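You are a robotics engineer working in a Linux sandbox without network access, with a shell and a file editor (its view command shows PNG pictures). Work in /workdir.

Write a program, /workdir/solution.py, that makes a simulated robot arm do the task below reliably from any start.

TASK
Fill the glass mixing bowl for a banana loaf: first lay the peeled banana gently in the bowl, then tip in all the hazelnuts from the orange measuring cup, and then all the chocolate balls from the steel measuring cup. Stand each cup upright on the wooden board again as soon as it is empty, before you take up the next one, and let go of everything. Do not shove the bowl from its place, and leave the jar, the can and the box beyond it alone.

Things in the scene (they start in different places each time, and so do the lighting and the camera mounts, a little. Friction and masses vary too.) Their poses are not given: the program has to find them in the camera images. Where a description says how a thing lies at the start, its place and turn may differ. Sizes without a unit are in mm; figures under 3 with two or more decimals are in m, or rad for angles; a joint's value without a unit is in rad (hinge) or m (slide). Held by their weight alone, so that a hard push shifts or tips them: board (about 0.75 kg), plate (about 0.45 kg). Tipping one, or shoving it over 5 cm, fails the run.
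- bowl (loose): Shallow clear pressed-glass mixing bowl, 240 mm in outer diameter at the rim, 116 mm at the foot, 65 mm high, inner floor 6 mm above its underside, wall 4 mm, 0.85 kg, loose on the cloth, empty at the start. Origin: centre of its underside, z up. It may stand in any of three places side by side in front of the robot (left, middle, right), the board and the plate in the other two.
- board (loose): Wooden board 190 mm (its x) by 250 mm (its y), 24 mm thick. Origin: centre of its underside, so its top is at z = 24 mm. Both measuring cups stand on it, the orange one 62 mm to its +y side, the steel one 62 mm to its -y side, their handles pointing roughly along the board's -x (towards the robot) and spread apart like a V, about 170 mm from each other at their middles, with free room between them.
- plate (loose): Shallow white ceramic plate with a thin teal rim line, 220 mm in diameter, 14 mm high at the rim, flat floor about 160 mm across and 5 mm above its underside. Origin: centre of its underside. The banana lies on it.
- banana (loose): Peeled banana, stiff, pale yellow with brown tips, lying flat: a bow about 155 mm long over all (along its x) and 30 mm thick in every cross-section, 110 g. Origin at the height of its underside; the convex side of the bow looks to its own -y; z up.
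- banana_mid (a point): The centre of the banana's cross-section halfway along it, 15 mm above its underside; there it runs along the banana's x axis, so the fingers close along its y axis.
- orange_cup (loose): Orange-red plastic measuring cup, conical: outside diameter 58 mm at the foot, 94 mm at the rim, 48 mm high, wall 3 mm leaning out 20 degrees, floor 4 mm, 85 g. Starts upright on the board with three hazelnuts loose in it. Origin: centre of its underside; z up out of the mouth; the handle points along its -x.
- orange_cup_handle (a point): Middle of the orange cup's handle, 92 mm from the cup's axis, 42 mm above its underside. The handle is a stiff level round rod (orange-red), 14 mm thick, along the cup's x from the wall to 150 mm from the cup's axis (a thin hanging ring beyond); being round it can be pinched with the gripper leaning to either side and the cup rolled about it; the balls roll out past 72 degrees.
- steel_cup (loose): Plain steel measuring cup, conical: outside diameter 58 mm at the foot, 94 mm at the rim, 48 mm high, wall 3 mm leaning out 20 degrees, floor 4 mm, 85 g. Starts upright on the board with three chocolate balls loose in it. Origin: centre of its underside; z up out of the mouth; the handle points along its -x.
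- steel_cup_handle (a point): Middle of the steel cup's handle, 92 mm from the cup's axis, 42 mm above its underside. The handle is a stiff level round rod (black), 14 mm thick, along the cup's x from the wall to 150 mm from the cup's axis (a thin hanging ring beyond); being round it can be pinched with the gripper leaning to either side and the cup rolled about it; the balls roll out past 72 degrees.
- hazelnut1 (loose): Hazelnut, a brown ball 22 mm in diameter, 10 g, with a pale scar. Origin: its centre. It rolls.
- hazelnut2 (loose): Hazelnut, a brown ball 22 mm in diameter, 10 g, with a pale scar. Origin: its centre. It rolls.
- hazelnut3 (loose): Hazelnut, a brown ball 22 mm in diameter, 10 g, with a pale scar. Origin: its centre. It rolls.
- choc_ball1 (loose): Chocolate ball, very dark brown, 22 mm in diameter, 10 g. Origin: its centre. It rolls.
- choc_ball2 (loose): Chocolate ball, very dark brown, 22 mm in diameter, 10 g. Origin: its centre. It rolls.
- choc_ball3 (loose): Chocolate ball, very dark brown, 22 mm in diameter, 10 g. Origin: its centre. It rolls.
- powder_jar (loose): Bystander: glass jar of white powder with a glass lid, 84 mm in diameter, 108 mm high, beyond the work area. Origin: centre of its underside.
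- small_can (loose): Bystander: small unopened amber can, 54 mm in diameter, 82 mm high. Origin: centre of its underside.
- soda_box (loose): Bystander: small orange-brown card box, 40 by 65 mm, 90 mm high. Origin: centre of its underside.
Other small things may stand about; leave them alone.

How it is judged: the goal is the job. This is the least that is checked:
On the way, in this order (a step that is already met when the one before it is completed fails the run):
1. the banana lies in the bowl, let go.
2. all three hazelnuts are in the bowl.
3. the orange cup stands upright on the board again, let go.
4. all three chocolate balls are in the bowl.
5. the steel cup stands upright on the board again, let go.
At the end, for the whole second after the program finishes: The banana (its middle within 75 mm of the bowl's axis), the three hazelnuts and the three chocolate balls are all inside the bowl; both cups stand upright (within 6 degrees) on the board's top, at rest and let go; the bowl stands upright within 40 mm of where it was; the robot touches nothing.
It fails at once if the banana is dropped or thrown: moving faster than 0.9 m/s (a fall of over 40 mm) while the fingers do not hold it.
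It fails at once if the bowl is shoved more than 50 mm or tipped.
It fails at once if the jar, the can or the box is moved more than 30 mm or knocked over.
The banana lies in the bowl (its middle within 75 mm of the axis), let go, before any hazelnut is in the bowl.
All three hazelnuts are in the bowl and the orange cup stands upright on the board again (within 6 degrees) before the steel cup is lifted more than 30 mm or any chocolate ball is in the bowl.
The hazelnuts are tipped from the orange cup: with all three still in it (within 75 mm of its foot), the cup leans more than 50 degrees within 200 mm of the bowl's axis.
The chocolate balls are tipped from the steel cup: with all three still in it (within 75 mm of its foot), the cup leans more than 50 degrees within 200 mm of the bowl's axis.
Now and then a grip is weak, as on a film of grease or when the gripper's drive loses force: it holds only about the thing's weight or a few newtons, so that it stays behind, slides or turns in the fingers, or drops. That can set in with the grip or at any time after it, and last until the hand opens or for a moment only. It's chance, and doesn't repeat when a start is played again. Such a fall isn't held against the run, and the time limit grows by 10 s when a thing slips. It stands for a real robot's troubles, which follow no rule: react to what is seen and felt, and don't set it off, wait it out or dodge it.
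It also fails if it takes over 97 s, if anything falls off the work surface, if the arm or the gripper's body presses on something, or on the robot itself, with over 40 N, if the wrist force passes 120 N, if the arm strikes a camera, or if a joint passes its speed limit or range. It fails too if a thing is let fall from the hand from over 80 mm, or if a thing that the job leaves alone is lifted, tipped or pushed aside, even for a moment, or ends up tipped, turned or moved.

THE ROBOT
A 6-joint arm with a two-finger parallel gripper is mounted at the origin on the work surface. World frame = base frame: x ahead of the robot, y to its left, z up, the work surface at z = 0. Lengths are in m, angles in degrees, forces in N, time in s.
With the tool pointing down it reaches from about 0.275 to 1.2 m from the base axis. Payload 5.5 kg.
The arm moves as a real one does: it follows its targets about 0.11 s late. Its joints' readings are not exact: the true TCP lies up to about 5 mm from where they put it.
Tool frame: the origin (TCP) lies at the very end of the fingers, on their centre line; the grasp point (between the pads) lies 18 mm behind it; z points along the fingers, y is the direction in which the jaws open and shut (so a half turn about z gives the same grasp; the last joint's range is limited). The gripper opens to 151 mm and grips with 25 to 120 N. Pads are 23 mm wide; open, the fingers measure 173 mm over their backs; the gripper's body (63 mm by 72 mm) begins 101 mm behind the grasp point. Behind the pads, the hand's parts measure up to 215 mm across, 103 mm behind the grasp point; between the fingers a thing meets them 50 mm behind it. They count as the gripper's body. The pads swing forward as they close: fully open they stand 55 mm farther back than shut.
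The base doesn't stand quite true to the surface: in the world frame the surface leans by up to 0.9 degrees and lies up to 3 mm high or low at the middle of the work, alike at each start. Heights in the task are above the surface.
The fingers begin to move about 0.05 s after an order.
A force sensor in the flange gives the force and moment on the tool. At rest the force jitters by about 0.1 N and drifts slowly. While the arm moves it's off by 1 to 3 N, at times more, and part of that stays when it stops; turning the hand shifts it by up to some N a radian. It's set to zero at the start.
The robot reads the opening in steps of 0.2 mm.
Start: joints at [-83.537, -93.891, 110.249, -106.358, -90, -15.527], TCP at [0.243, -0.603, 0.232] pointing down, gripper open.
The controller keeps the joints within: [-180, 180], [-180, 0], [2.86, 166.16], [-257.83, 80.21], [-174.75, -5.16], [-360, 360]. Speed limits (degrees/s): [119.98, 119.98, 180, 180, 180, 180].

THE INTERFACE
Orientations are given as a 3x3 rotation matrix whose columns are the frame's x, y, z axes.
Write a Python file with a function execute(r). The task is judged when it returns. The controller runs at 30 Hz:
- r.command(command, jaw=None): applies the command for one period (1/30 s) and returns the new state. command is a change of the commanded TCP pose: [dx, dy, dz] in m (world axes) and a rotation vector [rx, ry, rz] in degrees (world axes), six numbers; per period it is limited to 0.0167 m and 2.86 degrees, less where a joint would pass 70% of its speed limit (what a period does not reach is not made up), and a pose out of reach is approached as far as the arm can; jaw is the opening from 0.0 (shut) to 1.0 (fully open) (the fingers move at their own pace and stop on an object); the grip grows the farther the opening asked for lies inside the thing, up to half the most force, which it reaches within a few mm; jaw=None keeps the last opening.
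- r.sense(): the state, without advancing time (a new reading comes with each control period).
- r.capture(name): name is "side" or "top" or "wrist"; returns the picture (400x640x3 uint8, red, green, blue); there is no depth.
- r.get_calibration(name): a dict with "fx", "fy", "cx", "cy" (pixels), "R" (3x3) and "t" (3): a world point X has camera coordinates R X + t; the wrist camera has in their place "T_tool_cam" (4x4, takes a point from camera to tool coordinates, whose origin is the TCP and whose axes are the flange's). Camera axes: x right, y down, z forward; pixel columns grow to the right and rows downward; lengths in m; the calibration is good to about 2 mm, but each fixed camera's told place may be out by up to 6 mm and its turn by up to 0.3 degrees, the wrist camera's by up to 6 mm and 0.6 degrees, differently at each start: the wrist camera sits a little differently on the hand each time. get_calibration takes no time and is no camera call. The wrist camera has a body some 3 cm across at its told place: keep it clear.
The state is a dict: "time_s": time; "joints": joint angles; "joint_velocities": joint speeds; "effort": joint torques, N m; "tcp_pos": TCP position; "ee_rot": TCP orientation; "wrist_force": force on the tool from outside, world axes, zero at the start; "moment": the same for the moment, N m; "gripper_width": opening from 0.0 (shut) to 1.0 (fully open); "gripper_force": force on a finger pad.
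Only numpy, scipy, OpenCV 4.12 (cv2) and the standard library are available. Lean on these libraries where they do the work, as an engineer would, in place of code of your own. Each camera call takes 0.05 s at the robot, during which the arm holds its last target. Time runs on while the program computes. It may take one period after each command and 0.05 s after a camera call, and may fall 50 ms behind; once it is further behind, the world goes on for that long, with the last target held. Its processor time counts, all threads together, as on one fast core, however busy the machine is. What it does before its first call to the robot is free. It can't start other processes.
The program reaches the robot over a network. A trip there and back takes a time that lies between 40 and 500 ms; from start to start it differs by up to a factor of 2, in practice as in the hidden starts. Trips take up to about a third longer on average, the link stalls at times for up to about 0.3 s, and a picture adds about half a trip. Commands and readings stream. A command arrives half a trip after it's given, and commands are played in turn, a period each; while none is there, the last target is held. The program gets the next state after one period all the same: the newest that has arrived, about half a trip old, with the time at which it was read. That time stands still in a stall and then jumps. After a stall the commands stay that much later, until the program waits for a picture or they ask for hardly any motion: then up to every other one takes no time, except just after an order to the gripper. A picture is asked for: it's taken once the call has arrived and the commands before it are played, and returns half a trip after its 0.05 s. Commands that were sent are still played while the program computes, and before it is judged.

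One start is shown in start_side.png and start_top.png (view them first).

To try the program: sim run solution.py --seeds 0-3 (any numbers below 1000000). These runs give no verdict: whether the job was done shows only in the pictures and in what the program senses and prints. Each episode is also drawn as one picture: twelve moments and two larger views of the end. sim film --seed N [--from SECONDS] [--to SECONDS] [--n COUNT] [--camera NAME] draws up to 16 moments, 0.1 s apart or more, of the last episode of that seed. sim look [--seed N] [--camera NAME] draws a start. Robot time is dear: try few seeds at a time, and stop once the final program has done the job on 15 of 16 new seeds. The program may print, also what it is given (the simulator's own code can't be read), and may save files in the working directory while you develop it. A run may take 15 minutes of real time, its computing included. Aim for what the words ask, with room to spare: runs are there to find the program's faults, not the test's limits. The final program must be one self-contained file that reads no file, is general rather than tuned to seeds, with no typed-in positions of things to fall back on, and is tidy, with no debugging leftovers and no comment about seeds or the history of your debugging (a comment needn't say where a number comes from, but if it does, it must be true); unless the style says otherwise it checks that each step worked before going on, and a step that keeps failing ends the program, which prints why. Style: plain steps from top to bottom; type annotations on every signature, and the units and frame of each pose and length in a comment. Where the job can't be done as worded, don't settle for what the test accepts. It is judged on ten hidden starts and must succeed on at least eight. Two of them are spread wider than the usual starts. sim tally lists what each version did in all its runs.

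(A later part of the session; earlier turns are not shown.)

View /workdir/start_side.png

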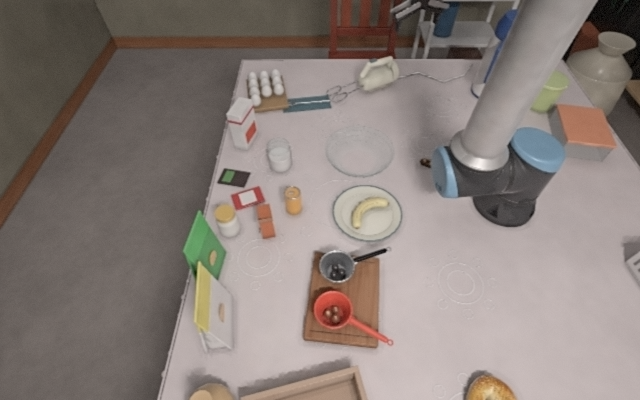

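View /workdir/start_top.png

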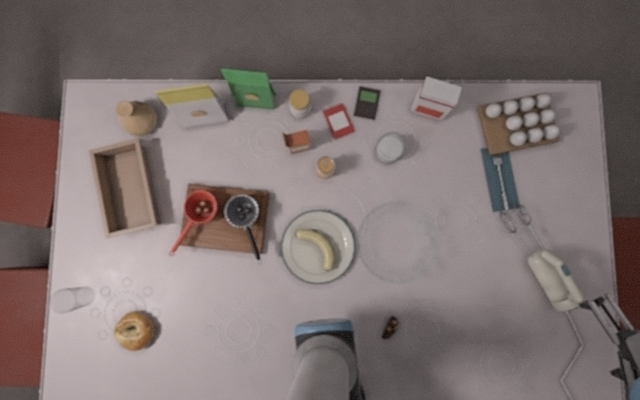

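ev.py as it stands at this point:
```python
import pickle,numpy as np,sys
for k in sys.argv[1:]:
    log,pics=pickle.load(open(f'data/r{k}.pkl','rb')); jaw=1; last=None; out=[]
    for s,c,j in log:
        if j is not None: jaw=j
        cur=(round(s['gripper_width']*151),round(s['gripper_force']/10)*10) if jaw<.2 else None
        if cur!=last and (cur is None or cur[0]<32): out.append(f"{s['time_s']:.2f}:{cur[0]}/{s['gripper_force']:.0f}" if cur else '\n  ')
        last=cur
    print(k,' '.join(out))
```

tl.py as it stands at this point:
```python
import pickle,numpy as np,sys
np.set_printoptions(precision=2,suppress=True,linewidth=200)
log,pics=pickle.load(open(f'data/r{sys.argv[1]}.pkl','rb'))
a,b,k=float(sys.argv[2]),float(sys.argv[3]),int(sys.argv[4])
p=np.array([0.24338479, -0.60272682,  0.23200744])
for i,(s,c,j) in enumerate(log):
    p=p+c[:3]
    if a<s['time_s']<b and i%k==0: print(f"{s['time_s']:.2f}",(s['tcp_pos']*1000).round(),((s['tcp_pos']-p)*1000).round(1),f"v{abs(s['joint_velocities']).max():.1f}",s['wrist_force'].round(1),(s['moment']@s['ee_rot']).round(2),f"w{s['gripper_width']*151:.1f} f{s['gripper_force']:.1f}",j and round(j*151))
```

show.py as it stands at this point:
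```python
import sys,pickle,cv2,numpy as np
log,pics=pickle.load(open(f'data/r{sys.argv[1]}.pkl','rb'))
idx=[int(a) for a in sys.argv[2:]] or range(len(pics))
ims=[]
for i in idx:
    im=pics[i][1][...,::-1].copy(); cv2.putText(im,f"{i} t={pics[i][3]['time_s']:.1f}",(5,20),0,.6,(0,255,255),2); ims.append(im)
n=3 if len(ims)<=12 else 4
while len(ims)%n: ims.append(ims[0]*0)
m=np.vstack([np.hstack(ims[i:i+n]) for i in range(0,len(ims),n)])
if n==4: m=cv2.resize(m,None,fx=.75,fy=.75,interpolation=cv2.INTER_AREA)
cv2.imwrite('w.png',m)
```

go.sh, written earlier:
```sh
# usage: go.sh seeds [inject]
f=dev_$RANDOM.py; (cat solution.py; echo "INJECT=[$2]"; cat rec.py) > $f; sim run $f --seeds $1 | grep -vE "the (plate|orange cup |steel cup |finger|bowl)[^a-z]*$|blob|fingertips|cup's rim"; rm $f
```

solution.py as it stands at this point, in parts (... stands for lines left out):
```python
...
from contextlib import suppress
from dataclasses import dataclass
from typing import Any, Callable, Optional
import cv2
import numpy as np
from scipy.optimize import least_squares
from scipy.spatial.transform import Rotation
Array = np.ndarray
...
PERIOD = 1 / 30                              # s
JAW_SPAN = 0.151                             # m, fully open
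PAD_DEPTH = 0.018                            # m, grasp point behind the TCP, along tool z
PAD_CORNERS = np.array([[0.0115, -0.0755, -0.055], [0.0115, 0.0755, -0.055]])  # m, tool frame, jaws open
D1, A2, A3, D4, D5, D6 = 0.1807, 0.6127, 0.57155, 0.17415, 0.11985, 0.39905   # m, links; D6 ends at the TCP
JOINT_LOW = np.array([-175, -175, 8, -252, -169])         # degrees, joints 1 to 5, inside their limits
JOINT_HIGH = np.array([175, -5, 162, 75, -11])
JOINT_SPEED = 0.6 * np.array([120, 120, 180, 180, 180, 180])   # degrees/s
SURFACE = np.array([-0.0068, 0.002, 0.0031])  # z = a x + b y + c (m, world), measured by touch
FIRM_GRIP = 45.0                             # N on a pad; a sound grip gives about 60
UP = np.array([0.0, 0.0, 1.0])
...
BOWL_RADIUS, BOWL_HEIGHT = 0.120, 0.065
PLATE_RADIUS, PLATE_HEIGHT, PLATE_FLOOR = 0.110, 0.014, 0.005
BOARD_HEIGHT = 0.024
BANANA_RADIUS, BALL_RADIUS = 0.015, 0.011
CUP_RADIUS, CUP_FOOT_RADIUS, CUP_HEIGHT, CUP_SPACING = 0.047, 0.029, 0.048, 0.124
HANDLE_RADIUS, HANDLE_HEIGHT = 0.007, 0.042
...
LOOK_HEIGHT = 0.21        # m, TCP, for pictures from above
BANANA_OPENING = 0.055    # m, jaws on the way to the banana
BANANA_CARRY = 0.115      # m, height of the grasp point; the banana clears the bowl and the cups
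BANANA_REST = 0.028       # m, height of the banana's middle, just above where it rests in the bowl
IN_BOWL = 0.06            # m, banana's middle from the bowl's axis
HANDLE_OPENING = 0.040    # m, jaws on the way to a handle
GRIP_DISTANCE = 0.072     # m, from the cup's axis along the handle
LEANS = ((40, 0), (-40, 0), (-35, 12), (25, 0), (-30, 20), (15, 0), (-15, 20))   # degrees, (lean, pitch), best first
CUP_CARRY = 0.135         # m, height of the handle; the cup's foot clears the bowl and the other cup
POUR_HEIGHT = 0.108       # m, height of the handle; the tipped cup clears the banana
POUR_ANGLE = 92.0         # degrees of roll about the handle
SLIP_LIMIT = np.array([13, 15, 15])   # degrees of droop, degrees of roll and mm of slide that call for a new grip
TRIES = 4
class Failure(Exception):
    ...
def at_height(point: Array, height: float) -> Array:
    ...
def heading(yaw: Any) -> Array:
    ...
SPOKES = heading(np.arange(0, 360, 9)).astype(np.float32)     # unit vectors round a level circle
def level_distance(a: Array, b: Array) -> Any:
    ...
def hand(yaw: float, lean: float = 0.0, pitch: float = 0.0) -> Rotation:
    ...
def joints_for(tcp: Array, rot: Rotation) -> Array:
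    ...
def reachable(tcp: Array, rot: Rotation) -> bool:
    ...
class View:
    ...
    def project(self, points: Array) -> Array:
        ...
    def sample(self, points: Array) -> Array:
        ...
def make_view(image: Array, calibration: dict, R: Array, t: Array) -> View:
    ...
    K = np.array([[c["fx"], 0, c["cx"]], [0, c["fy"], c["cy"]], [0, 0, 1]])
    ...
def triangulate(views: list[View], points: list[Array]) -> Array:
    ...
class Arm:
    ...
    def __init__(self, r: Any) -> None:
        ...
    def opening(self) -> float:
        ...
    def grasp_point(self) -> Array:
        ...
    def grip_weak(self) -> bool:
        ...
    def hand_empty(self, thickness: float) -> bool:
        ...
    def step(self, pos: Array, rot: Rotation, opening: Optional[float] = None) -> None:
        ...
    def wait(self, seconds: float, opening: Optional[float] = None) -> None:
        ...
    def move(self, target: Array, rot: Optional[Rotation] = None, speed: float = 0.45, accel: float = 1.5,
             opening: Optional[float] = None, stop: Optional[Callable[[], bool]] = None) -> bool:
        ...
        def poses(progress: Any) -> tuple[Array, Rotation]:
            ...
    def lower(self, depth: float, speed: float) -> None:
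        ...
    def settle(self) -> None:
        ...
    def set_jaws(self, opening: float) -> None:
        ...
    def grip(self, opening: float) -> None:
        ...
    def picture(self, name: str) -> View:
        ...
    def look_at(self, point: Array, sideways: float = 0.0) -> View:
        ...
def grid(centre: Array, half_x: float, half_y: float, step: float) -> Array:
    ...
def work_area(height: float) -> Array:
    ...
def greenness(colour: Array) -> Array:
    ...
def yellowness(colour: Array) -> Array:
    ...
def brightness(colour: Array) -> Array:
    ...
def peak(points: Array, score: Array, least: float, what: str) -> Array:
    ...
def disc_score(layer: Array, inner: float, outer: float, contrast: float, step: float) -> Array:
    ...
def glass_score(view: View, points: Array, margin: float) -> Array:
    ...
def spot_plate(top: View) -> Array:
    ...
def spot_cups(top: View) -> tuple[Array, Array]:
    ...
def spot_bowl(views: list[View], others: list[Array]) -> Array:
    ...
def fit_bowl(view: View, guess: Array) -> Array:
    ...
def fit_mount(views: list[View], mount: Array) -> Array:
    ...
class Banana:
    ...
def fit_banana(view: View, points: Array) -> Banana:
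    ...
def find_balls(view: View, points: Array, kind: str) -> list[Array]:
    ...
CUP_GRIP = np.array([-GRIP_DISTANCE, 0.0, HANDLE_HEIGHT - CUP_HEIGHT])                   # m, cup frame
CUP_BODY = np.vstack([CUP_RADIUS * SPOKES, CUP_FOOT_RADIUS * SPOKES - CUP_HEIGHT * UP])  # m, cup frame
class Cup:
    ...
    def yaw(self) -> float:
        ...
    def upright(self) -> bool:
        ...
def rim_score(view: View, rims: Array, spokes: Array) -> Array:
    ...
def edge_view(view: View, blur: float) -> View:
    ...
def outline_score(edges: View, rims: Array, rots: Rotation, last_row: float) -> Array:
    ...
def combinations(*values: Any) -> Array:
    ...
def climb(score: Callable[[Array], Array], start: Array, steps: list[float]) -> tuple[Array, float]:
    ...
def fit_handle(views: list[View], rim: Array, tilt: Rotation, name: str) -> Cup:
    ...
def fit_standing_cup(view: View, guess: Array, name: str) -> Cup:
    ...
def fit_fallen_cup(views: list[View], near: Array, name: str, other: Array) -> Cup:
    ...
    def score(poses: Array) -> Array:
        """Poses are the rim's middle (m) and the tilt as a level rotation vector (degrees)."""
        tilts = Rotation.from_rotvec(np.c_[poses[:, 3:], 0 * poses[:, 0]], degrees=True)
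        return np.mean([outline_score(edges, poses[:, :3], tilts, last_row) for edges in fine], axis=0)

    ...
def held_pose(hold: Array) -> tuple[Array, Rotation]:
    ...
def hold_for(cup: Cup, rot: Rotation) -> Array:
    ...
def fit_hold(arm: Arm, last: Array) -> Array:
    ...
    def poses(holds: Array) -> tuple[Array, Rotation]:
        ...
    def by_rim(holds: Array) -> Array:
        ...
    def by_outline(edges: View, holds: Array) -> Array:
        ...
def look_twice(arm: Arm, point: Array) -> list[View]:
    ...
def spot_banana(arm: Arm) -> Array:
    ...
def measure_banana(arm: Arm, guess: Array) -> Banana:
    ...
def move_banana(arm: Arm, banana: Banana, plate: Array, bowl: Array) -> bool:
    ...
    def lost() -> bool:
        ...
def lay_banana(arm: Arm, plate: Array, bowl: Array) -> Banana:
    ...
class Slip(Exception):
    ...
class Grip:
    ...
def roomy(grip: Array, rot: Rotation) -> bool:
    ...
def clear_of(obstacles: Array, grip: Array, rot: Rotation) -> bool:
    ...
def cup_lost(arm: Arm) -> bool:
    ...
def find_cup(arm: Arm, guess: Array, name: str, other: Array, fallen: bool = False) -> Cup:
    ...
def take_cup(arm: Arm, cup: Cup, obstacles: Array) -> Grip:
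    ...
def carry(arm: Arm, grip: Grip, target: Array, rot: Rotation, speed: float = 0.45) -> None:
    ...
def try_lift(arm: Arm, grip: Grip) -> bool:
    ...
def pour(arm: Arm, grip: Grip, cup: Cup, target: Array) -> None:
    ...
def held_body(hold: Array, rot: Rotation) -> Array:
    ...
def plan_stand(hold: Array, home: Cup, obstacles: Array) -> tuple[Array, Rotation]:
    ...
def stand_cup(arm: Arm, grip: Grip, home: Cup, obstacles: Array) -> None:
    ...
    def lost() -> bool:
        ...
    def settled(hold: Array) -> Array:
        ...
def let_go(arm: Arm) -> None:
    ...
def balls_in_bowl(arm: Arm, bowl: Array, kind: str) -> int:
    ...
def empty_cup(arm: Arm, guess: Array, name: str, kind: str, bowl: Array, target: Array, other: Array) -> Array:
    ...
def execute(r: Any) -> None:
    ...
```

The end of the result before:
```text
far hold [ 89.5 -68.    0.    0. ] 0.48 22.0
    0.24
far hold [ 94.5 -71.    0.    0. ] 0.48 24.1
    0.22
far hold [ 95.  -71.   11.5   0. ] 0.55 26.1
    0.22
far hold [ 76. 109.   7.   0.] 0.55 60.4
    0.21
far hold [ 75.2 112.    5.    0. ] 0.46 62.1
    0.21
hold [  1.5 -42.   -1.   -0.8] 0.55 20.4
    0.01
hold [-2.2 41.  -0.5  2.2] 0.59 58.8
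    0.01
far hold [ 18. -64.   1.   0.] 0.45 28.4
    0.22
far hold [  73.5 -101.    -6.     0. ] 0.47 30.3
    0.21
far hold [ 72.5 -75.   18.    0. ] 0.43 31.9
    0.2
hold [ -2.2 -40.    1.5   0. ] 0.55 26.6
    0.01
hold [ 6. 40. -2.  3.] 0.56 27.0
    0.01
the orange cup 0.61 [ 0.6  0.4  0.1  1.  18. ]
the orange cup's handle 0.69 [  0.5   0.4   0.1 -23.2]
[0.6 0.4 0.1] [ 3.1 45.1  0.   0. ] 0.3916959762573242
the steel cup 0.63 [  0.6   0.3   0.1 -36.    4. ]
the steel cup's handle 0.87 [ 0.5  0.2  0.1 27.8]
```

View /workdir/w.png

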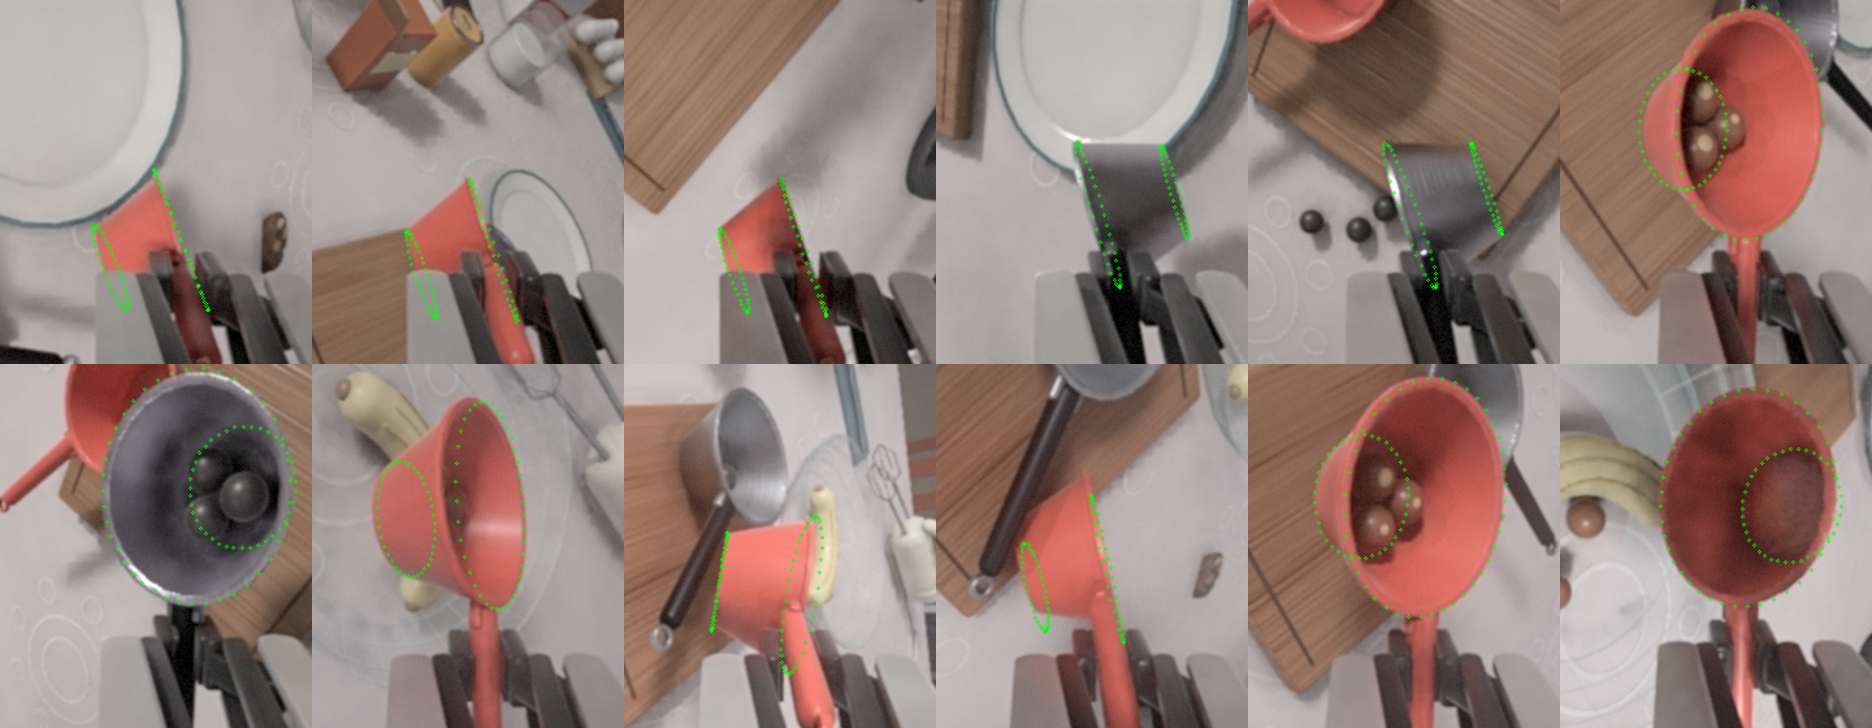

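```bash
cd /workdir; python3 - <<'E'
s=open('solution.py').read()
s=s.replace('''        return np.mean([outline_score(edges, poses[:, :3], tilts, last_row) for edges in fine], axis=0)
''','''        unlikely = 0.002 * np.minimum(np.hypot(poses[:, 3], poses[:, 4]), 30)     # a small tilt hardly shows
        return np.mean([outline_score(edges, poses[:, :3], tilts, last_row) for edges in fine], axis=0) - unlikely
''')
open('solution.py','w').write(s)
E
cat > par.sh <<'E'
i=0; while [ $# -gt 0 ]; do bash go.sh $1 "$2" > out$i.txt 2>&1 & i=$((i+1)); shift 2; done; wait; for k in $(seq 0 $((i-1))); do cat out$k.txt; done
E
time bash par.sh 5 "(2,2.6,99,13.8),(4,2.8,0.25,13.9)" 1 "(2,3.2,99,14.3)" 3 "(3,2.3,99,20)"
```

```text
seed 5: ran (94.23 s, 1.02 s of it while the program computed)
  peaks (forces smoothed over 0.04 s; joint_speed as a share of its limit): {'wrist_N': 18.29, 'joint_speed': 0.59}
  printed:
    mount [-5.9 -1.4 -0.6] [-0.  1.  0. -1.]
    the bowl's rim 0.94 [ 0.407  -0.366   0.0646]
    banana height 0.01875149028805559
    the orange cup upright on the board 0.54 [0.4975 0.286  0.0723]
    the orange cup upright on the board 0.54 [0.4975 0.286  0.0723]
    the orange cup's handle 0.74 [  0.4382   0.3269   0.0663 -33.    ]
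    take [ -0. -40.   0.   0.] [0.438 0.327 0.066]
    hold [ -2.2 -41.   -0.5  -0.8] 0.53 19.5
    hold [ -2.2 -42.    0.   -1.5] 0.56 20.4
    far hold [ 88. -69.  15.   0.] 0.52 21.9
    the orange cup slipped in the fingers; putting it down
    stand 30 0 [ 0.013 -0.012  0.052]
    far hold [ 89. -67.  12.   0.] 0.56 24.9
    touched [-0.01269664  0.00884652  0.11264302]
    the orange cup upright on the board 0.55 [0.4843 0.2851 0.0722]
    the orange cup upright on the board 0.55 [0.4843 0.2851 0.0722]
    the orange cup's handle 0.79 [  0.4145   0.303    0.0662 -12.    ]
    take [ -0. -40.   0.   0.] [0.414 0.303 0.066]
    hold [ -3.8 -40.   -1.    0. ] 0.56 34.7
    hold [ -3.8 -41.   -1.   -0.8] 0.56 35.5
    hold [ -3.  -41.   -1.   -0.8] 0.56 38.1
    hold [ -2.3 -39.   -1.   -0.8] 0.64 40.6
    hold [ -0.8 -39.    0.   -0.8] 0.54 43.3
    stand 0 0 [-0.001 -0.002  0.   ]
    hold [ -1.5 -39.    0.5  -0.8] 0.54 45.9
    touched [0.00630157 0.00970357 0.06458678]
    the orange cup upright on the board 0.54 [0.4975 0.2822 0.0723]
    the orange cup upright on the board 0.54 [0.4975 0.2826 0.0723]
    the orange cup's handle 0.75 [  0.4393   0.3251   0.0663 -33.75  ]
    hazelnuts 1.0 hazelnuts 1.0 hazelnuts 1.0 hazelnuts next 0.0
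    the steel cup upright on the board 0.6 [0.493  0.163  0.0721]
    the steel cup upright on the board 0.6 [0.4946 0.1646 0.0721]
    the steel cup's handle 0.89 [ 0.4305  0.1319  0.0661 26.25  ]
    take [-0. 40.  0.  0.] [0.43  0.132 0.066]
    hold [-3. 40.  0.  3.] 0.65 59.1
    hold [-4.5 42.   0.   3. ] 0.58 60.0
    far hold [ 75.2 109.    9.    0. ] 0.55 61.6
    the steel cup slipped in the fingers; putting it down
    stand 35 40 [ 0.038 -0.004  0.054]
    far hold [ 73.8 110.    2.    0. ] 0.54 64.2
    touched [-0.00263903 -0.01532421  0.11366638]
    the steel cup upright on the board 0.56 [0.5007 0.1372 0.0721]
    the steel cup upright on the board 0.58 [0.5019 0.138  0.0721]
    the steel cup's handle 0.99 [4.990e-01 6.610e-02 6.610e-02 8.775e+01]
    take [ 0. 40.  0.  0.] [0.499 0.066 0.066]
    hold [ 0. 40.  0.  0.] 0.64 74.7
    hold [ 0.8 40.   0.  -1.5] 0.59 75.5
    hold [ 8.2 39.   1.  -0.8] 0.59 77.7
    hold [ 0. 39.  0.  3.] 0.6 80.2
    hold [-0.8 39.  -1.5  3. ] 0.55 82.8
    stand 0 0 [-0.     0.001 -0.   ]
    hold [-3.8 41.   1.5  3. ] 0.56 85.2
    touched [ 0.00511736 -0.01037698  0.0654802 ]
    the steel cup upright on the board 0.56 [0.4973 0.1657 0.072 ]
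    the steel cup upright on the board 0.58 [0.4965 0.1657 0.072 ]
    the steel cup's handle 0.89 [ 0.4323  0.133   0.066  26.25  ]
    chocolate balls 0.96 chocolate balls 0.89 chocolate balls 0.57 chocolate balls next 0.42
    done: the bowl is filled and both cups stand on the board
    record 15
seed 5 drawn, picture: /workdir/pics/film_30_5.png
1 run
seed 1: ran (63.56 s, 0.16 s of it while the program computed)
  peaks (forces smoothed over 0.04 s; joint_speed as a share of its limit): {'wrist_N': 13.92, 'joint_speed': 0.6}
  printed:
    mount [0.4 4.1 3. ] [-0. -1.  0.  1.]
    the bowl's rim 0.94 [ 0.475  -0.4     0.0641]
    banana height 0.017645348635727472
    the banana did not get to the bowl; looking for it again
    banana height 0.017909402743660978
    the orange cup upright on the board 0.5 [0.574  0.0115 0.0714]
    the orange cup upright on the board 0.51 [0.5744 0.0107 0.0714]
    the orange cup's handle 0.66 [  0.509    0.0408   0.0654 -24.75  ]
    take [ -0. -40.   0.   0.] [0.509 0.041 0.065]
    hold [ -0.8 -40.    1.5   0. ] 0.55 26.0
    hold [ -1.5 -40.    1.5   0. ] 0.55 26.9
    hold [  0.7 -40.    1.5   0. ] 0.52 28.6
    hold [  0.7 -40.    2.5  -4.5] 0.59 31.1
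    hold [  2.2 -40.    1.5  -3.8] 0.5 33.7
    stand 0 0 [ 0.  0. -0.]
    hold [ -2.3 -40.    1.5  -1.5] 0.53 35.5
    touched [0.00484397 0.01050738 0.06510653]
    the orange cup upright on the board 0.5 [0.5744 0.0094 0.0712]
    the orange cup upright on the board 0.51 [0.5748 0.009  0.0712]
    the orange cup's handle 0.67 [  0.5094   0.0393   0.0652 -23.25  ]
    hazelnuts 0.97 hazelnuts 0.96 hazelnuts 0.93 hazelnuts next 0.0
    the steel cup upright on the board 0.6 [ 0.58  -0.116  0.071]
    the steel cup upright on the board 0.63 [ 0.5796 -0.1152  0.071 ]
    the steel cup's handle 0.58 [ 0.5146 -0.1463  0.065  24.75  ]
    take [-0. 40.  0.  0.] [ 0.515 -0.146  0.065]
    hold [-3. 40.  0.  3.] 0.64 46.9
    hold [-3.  40.   0.5  3. ] 0.61 47.8
    hold [ 3.7 39.   0.5  3. ] 0.57 49.3
    hold [ 2.2 36.  -1.5  3.8] 0.57 51.9
    hold [ 0.7 37.  -2.   3.8] 0.54 54.6
    stand 0 0 [-0.     0.001 -0.   ]
    hold [-3. 40.  0.  3.] 0.6 56.1
    touched [ 0.00484397 -0.01050738  0.0660777 ]
    the steel cup upright on the board 0.61 [ 0.5804 -0.1139  0.0709]
    the steel cup upright on the board 0.63 [ 0.5796 -0.1143  0.0709]
    the steel cup's handle 0.58 [ 0.5146 -0.1453  0.0649 25.5   ]
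    chocolate balls 0.91 chocolate balls 0.88 chocolate balls 0.82 chocolate balls next 0.39
    done: the bowl is filled and both cups stand on the board
    record 14
seed 1 drawn, picture: /workdir/pics/film_29_1.png
1 run
seed 3: ran (53.0 s, 1.43 s of it while the program computed)
  peaks (forces smoothed over 0.04 s; joint_speed as a share of its limit): {'wrist_N': 12.56, 'joint_speed': 0.6}
  printed:
    mount [-2.4  0.   4.7] [-0.  -0.2  0.   0.2]
    the bowl's rim 0.91 [0.482  0.033  0.0649]
    banana height 0.018014774242021848
    the orange cup upright on the board 0.54 [ 0.487  -0.266   0.0713]
    the orange cup upright on the board 0.55 [ 0.4874 -0.266   0.0713]
    the orange cup's handle 0.66 [  0.4242  -0.2315   0.0653 -27.    ]
    take [ -0. -40.   0.   0.] [ 0.424 -0.232  0.065]
    the grip on the orange cup is weak; taking it again
    the orange cup upright on the board 0.54 [ 0.4868 -0.2672  0.0713]
    the orange cup upright on the board 0.55 [ 0.4872 -0.2672  0.0713]
    the orange cup's handle 0.66 [  0.4244  -0.2319   0.0653 -27.75  ]
    take [ -0. -40.   0.   0.] [ 0.424 -0.232  0.065]
    hold [ -1.5 -41.    1.5  -2.2] 0.5 24.7
    hold [  0.  -41.    1.5  -5.2] 0.59 25.5
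    far hold [47.  52.  30.  -1.5] 0.32 26.7
    the orange cup slipped in the fingers; putting it down
    stand 5 20 [-0.033 -0.019  0.009]
    far hold [ 56.  22. -13.   0.] 0.27 31.7
    stand 0 40 [ 0.006 -0.048 -0.   ]
    far hold [100.8   9.  -17.   -1.5] 0.41 33.1
    stand 40 40 [ 0.05  -0.039  0.043]
    far hold [ 45.  -81.   51.   -0.8] 0.32 34.6
    stand 25 -20 [-0.021  0.029  0.045]
    far hold [ 36.  -81.   23.    0.8] 0.36 38.5
    the orange cup upright on the board 0.22 [ 0.4451 -0.2472  0.0713]
    the orange cup's handle 0.78 [ 0.3545 -0.1154  0.0242  3.75  ]
    hazelnuts next 0.0
    hazelnuts next 0.0
    hazelnuts next 0.0
    stopped: there is no way to reach the handle
    record 13
seed 3 drawn, picture: /workdir/pics/film_28_3.png
1 run

real	2m44.680s
user	0m0.158s
sys	0m0.069s
```

View /workdir/pics/film_30_5.png

```bash
cd /workdir; python3 ev.py 13 14; python3 tl.py 13 25.8 28 3; python3 show.py 13 $(seq 12 23)
```

View /workdir/w.png

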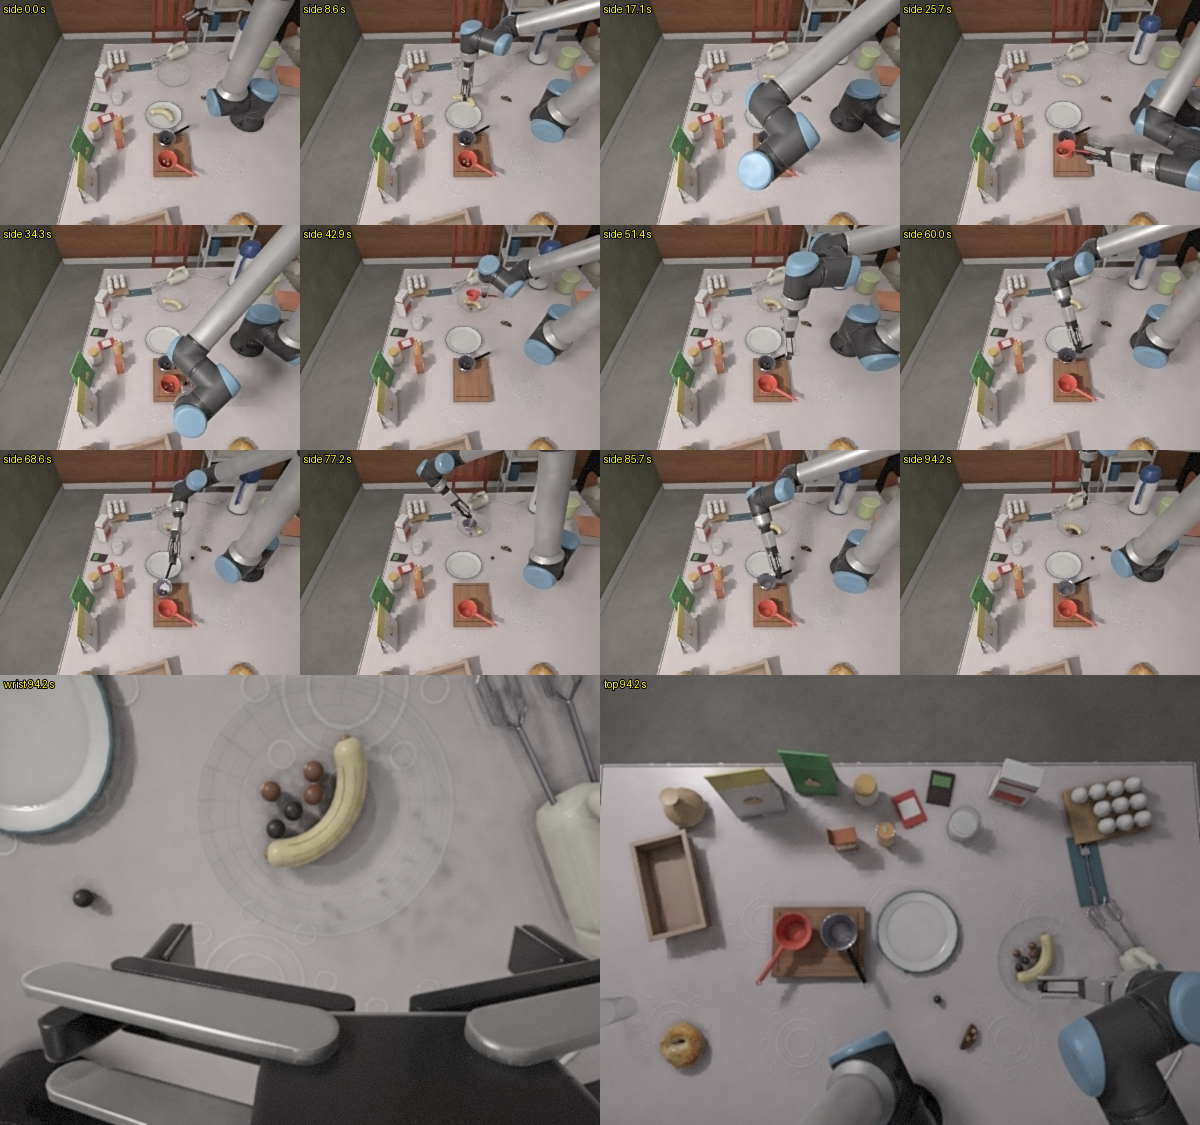

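```text
13 8.32:29/58 
   18.47:27/0 18.50:22/0 18.53:16/0 18.57:12/35 18.60:10/61 18.80:11/51 18.83:13/15 18.87:14/5 
   23.68:27/0 23.71:22/0 23.74:16/0 23.77:12/36 23.81:10/61 26.26:13/18 26.29:18/0 26.32:20/0 
  
14 8.15:29/58 8.38:31/32 
   13.69:29/58 
   24.97:27/0 25.00:22/0 25.03:16/0 25.07:12/34 25.10:10/61 
   45.93:27/0 45.97:22/0 46.00:16/0 46.03:12/32 46.07:10/62 
  
25.86 [ 419. -237.  121.] [  1.5 -26.6  -0.1] v9.6 [-0.5 -2.9 -2.2] [ 2.07  0.17 -0.02] w10.0 f61.1 None
25.96 [ 418. -223.  121.] [  2.5 -42.5  -0.2] v21.6 [-1.  -3.3 -3.8] [ 2.06  0.14 -0.01] w10.0 f61.1 None
26.06 [ 417. -198.  121.] [  3.4 -55.3  -0.2] v33.3 [-0.8 -1.5 -3.9] [ 2.12  0.09 -0.01] w10.0 f61.0 None
26.16 [ 415. -165.  121.] [  4.1 -63.9  -0.3] v43.0 [-0.4 -1.4 -1.7] [ 2.16  0.03 -0.02] w10.0 f61.0 None
26.26 [ 413. -126.  121.] [  4.4 -67.6  -0.3] v49.8 [-0.1 -0.4 -0.7] [ 2.21 -0.   -0.01] w12.6 f18.1 None
26.36 [411. -84. 121.] [  3.8 -54.5  -0.2] v52.0 [ 0.1  0.3 -2.3] [ 2.17 -0.08  0.02] w19.9 f0.0 None
26.46 [408. -47. 121.] [  2.1 -27.3  -0.1] v37.2 [-1.   3.3 -1.5] [ 2.48 -0.29  0.03] w19.9 f0.0 None
26.56 [407. -26. 122.] [ 0.6 -6.4 -0. ] v14.9 [-3.1  3.  -0.9] [ 2.47 -0.28  0.04] w19.9 f0.0 None
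26.66 [406. -20. 122.] [ 0.2 -0.7  0. ] v2.3 [-1.6  0.9 -1.3] [ 2.17 -0.08  0.02] w19.9 f0.0 None
27.10 [406. -20. 122.] [ 0.  -0.  -1.6] v0.1 [-1.6 -0.2 -1.5] [ 2.07 -0.04  0.03] w19.9 f0.0 None
27.20 [406. -20. 122.] [-0.1 -0.  -9.2] v2.3 [-1.8 -0.5 -2.7] [ 2.17 -0.02  0.02] w19.9 f0.0 None
27.30 [406. -20. 126.] [ -0.3  -0.  -17.8] v10.0 [-2.1  0.5 -3.2] [ 2.19 -0.03  0.03] w19.9 f0.0 None
27.40 [406. -20. 136.] [ -0.2  -0.  -22.6] v16.3 [-1.2  0.5 -2.5] [ 2.17 -0.02  0.03] w19.9 f0.0 None
27.50 [406. -20. 150.] [ -0.1  -0.  -22.2] v18.6 [-1.5 -0.2 -2.8] [ 2.08 -0.03  0.03] w19.9 f0.0 None
27.60 [406. -20. 164.] [  0.1   0.  -16.5] v16.7 [-0.6 -0.2 -1.9] [ 2.01 -0.03  0.02] w19.9 f0.0 None
27.70 [407. -20. 176.] [ 0.3  0.  -7.1] v11.1 [-1.4 -1.3 -0.3] [ 1.96 -0.02  0.02] w19.9 f0.0 None
27.80 [407. -20. 182.] [ 0.3  0.4 -1.2] v3.6 [-1.6 -0.1 -0.5] [ 1.97 -0.03  0.02] w19.9 f0.0 None
27.90 [406. -20. 183.] [0.2 1.4 0. ] v1.6 [-1.3  0.3 -1.8] [ 2.1  -0.04  0.02] w19.9 f0.0 None
Traceback (most recent call last):
  File "/workdir/show.py", line 6, in <module>
    im=pics[i][1][...,::-1].copy(); cv2.putText(im,f"{i} t={pics[i][3]['time_s']:.1f}",(5,20),0,.6,(0,255,255),2); ims.append(im)
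       ~~~~^^^
IndexError: list index out of range
```

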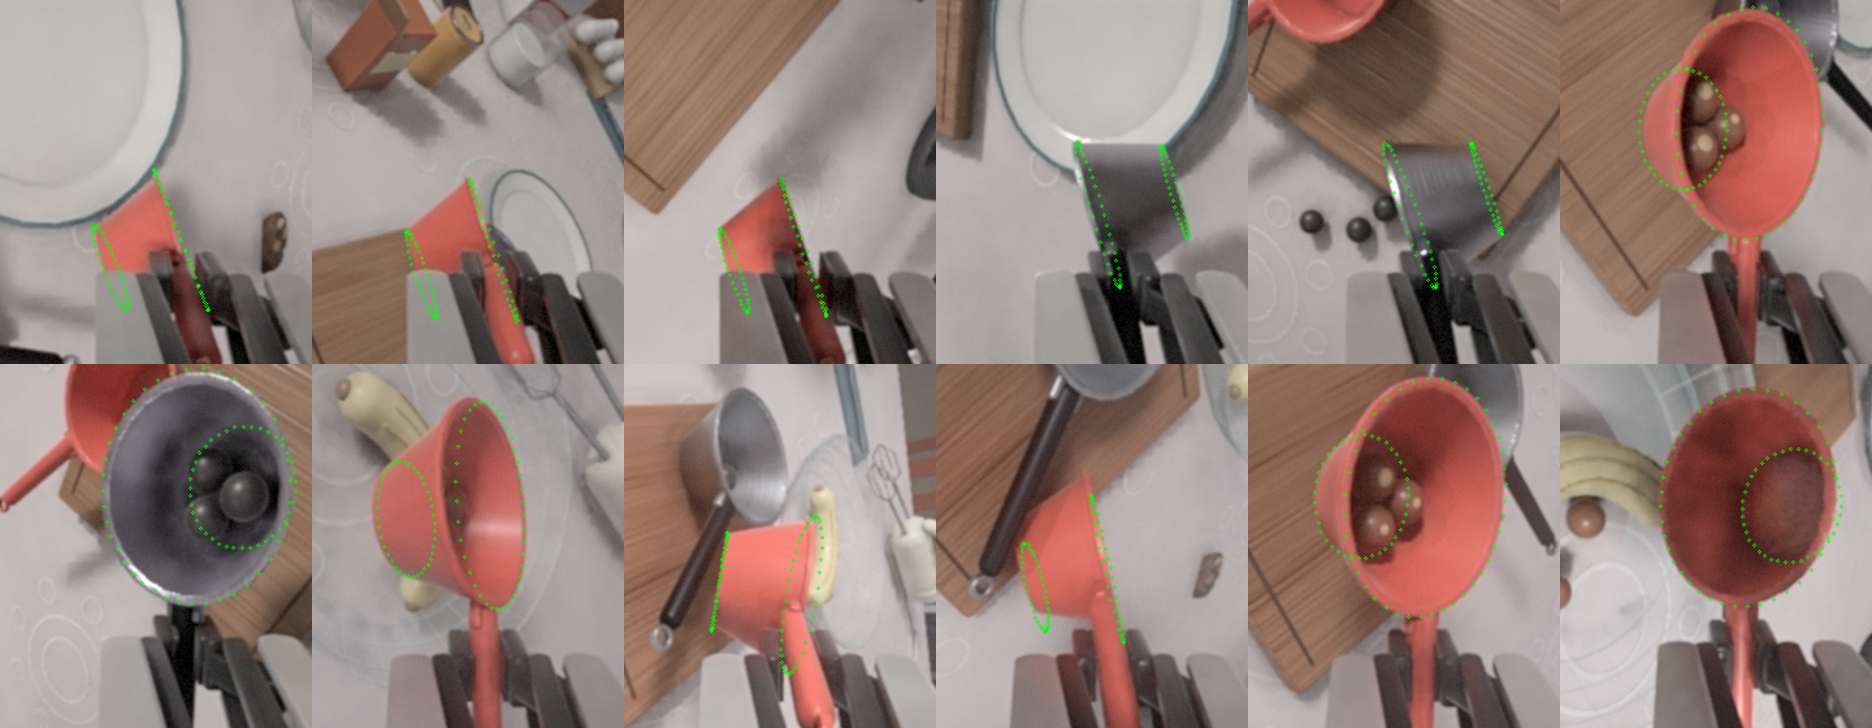

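```bash
cd /workdir; python3 show.py 13 $(seq 11 22)
```

View /workdir/w.png

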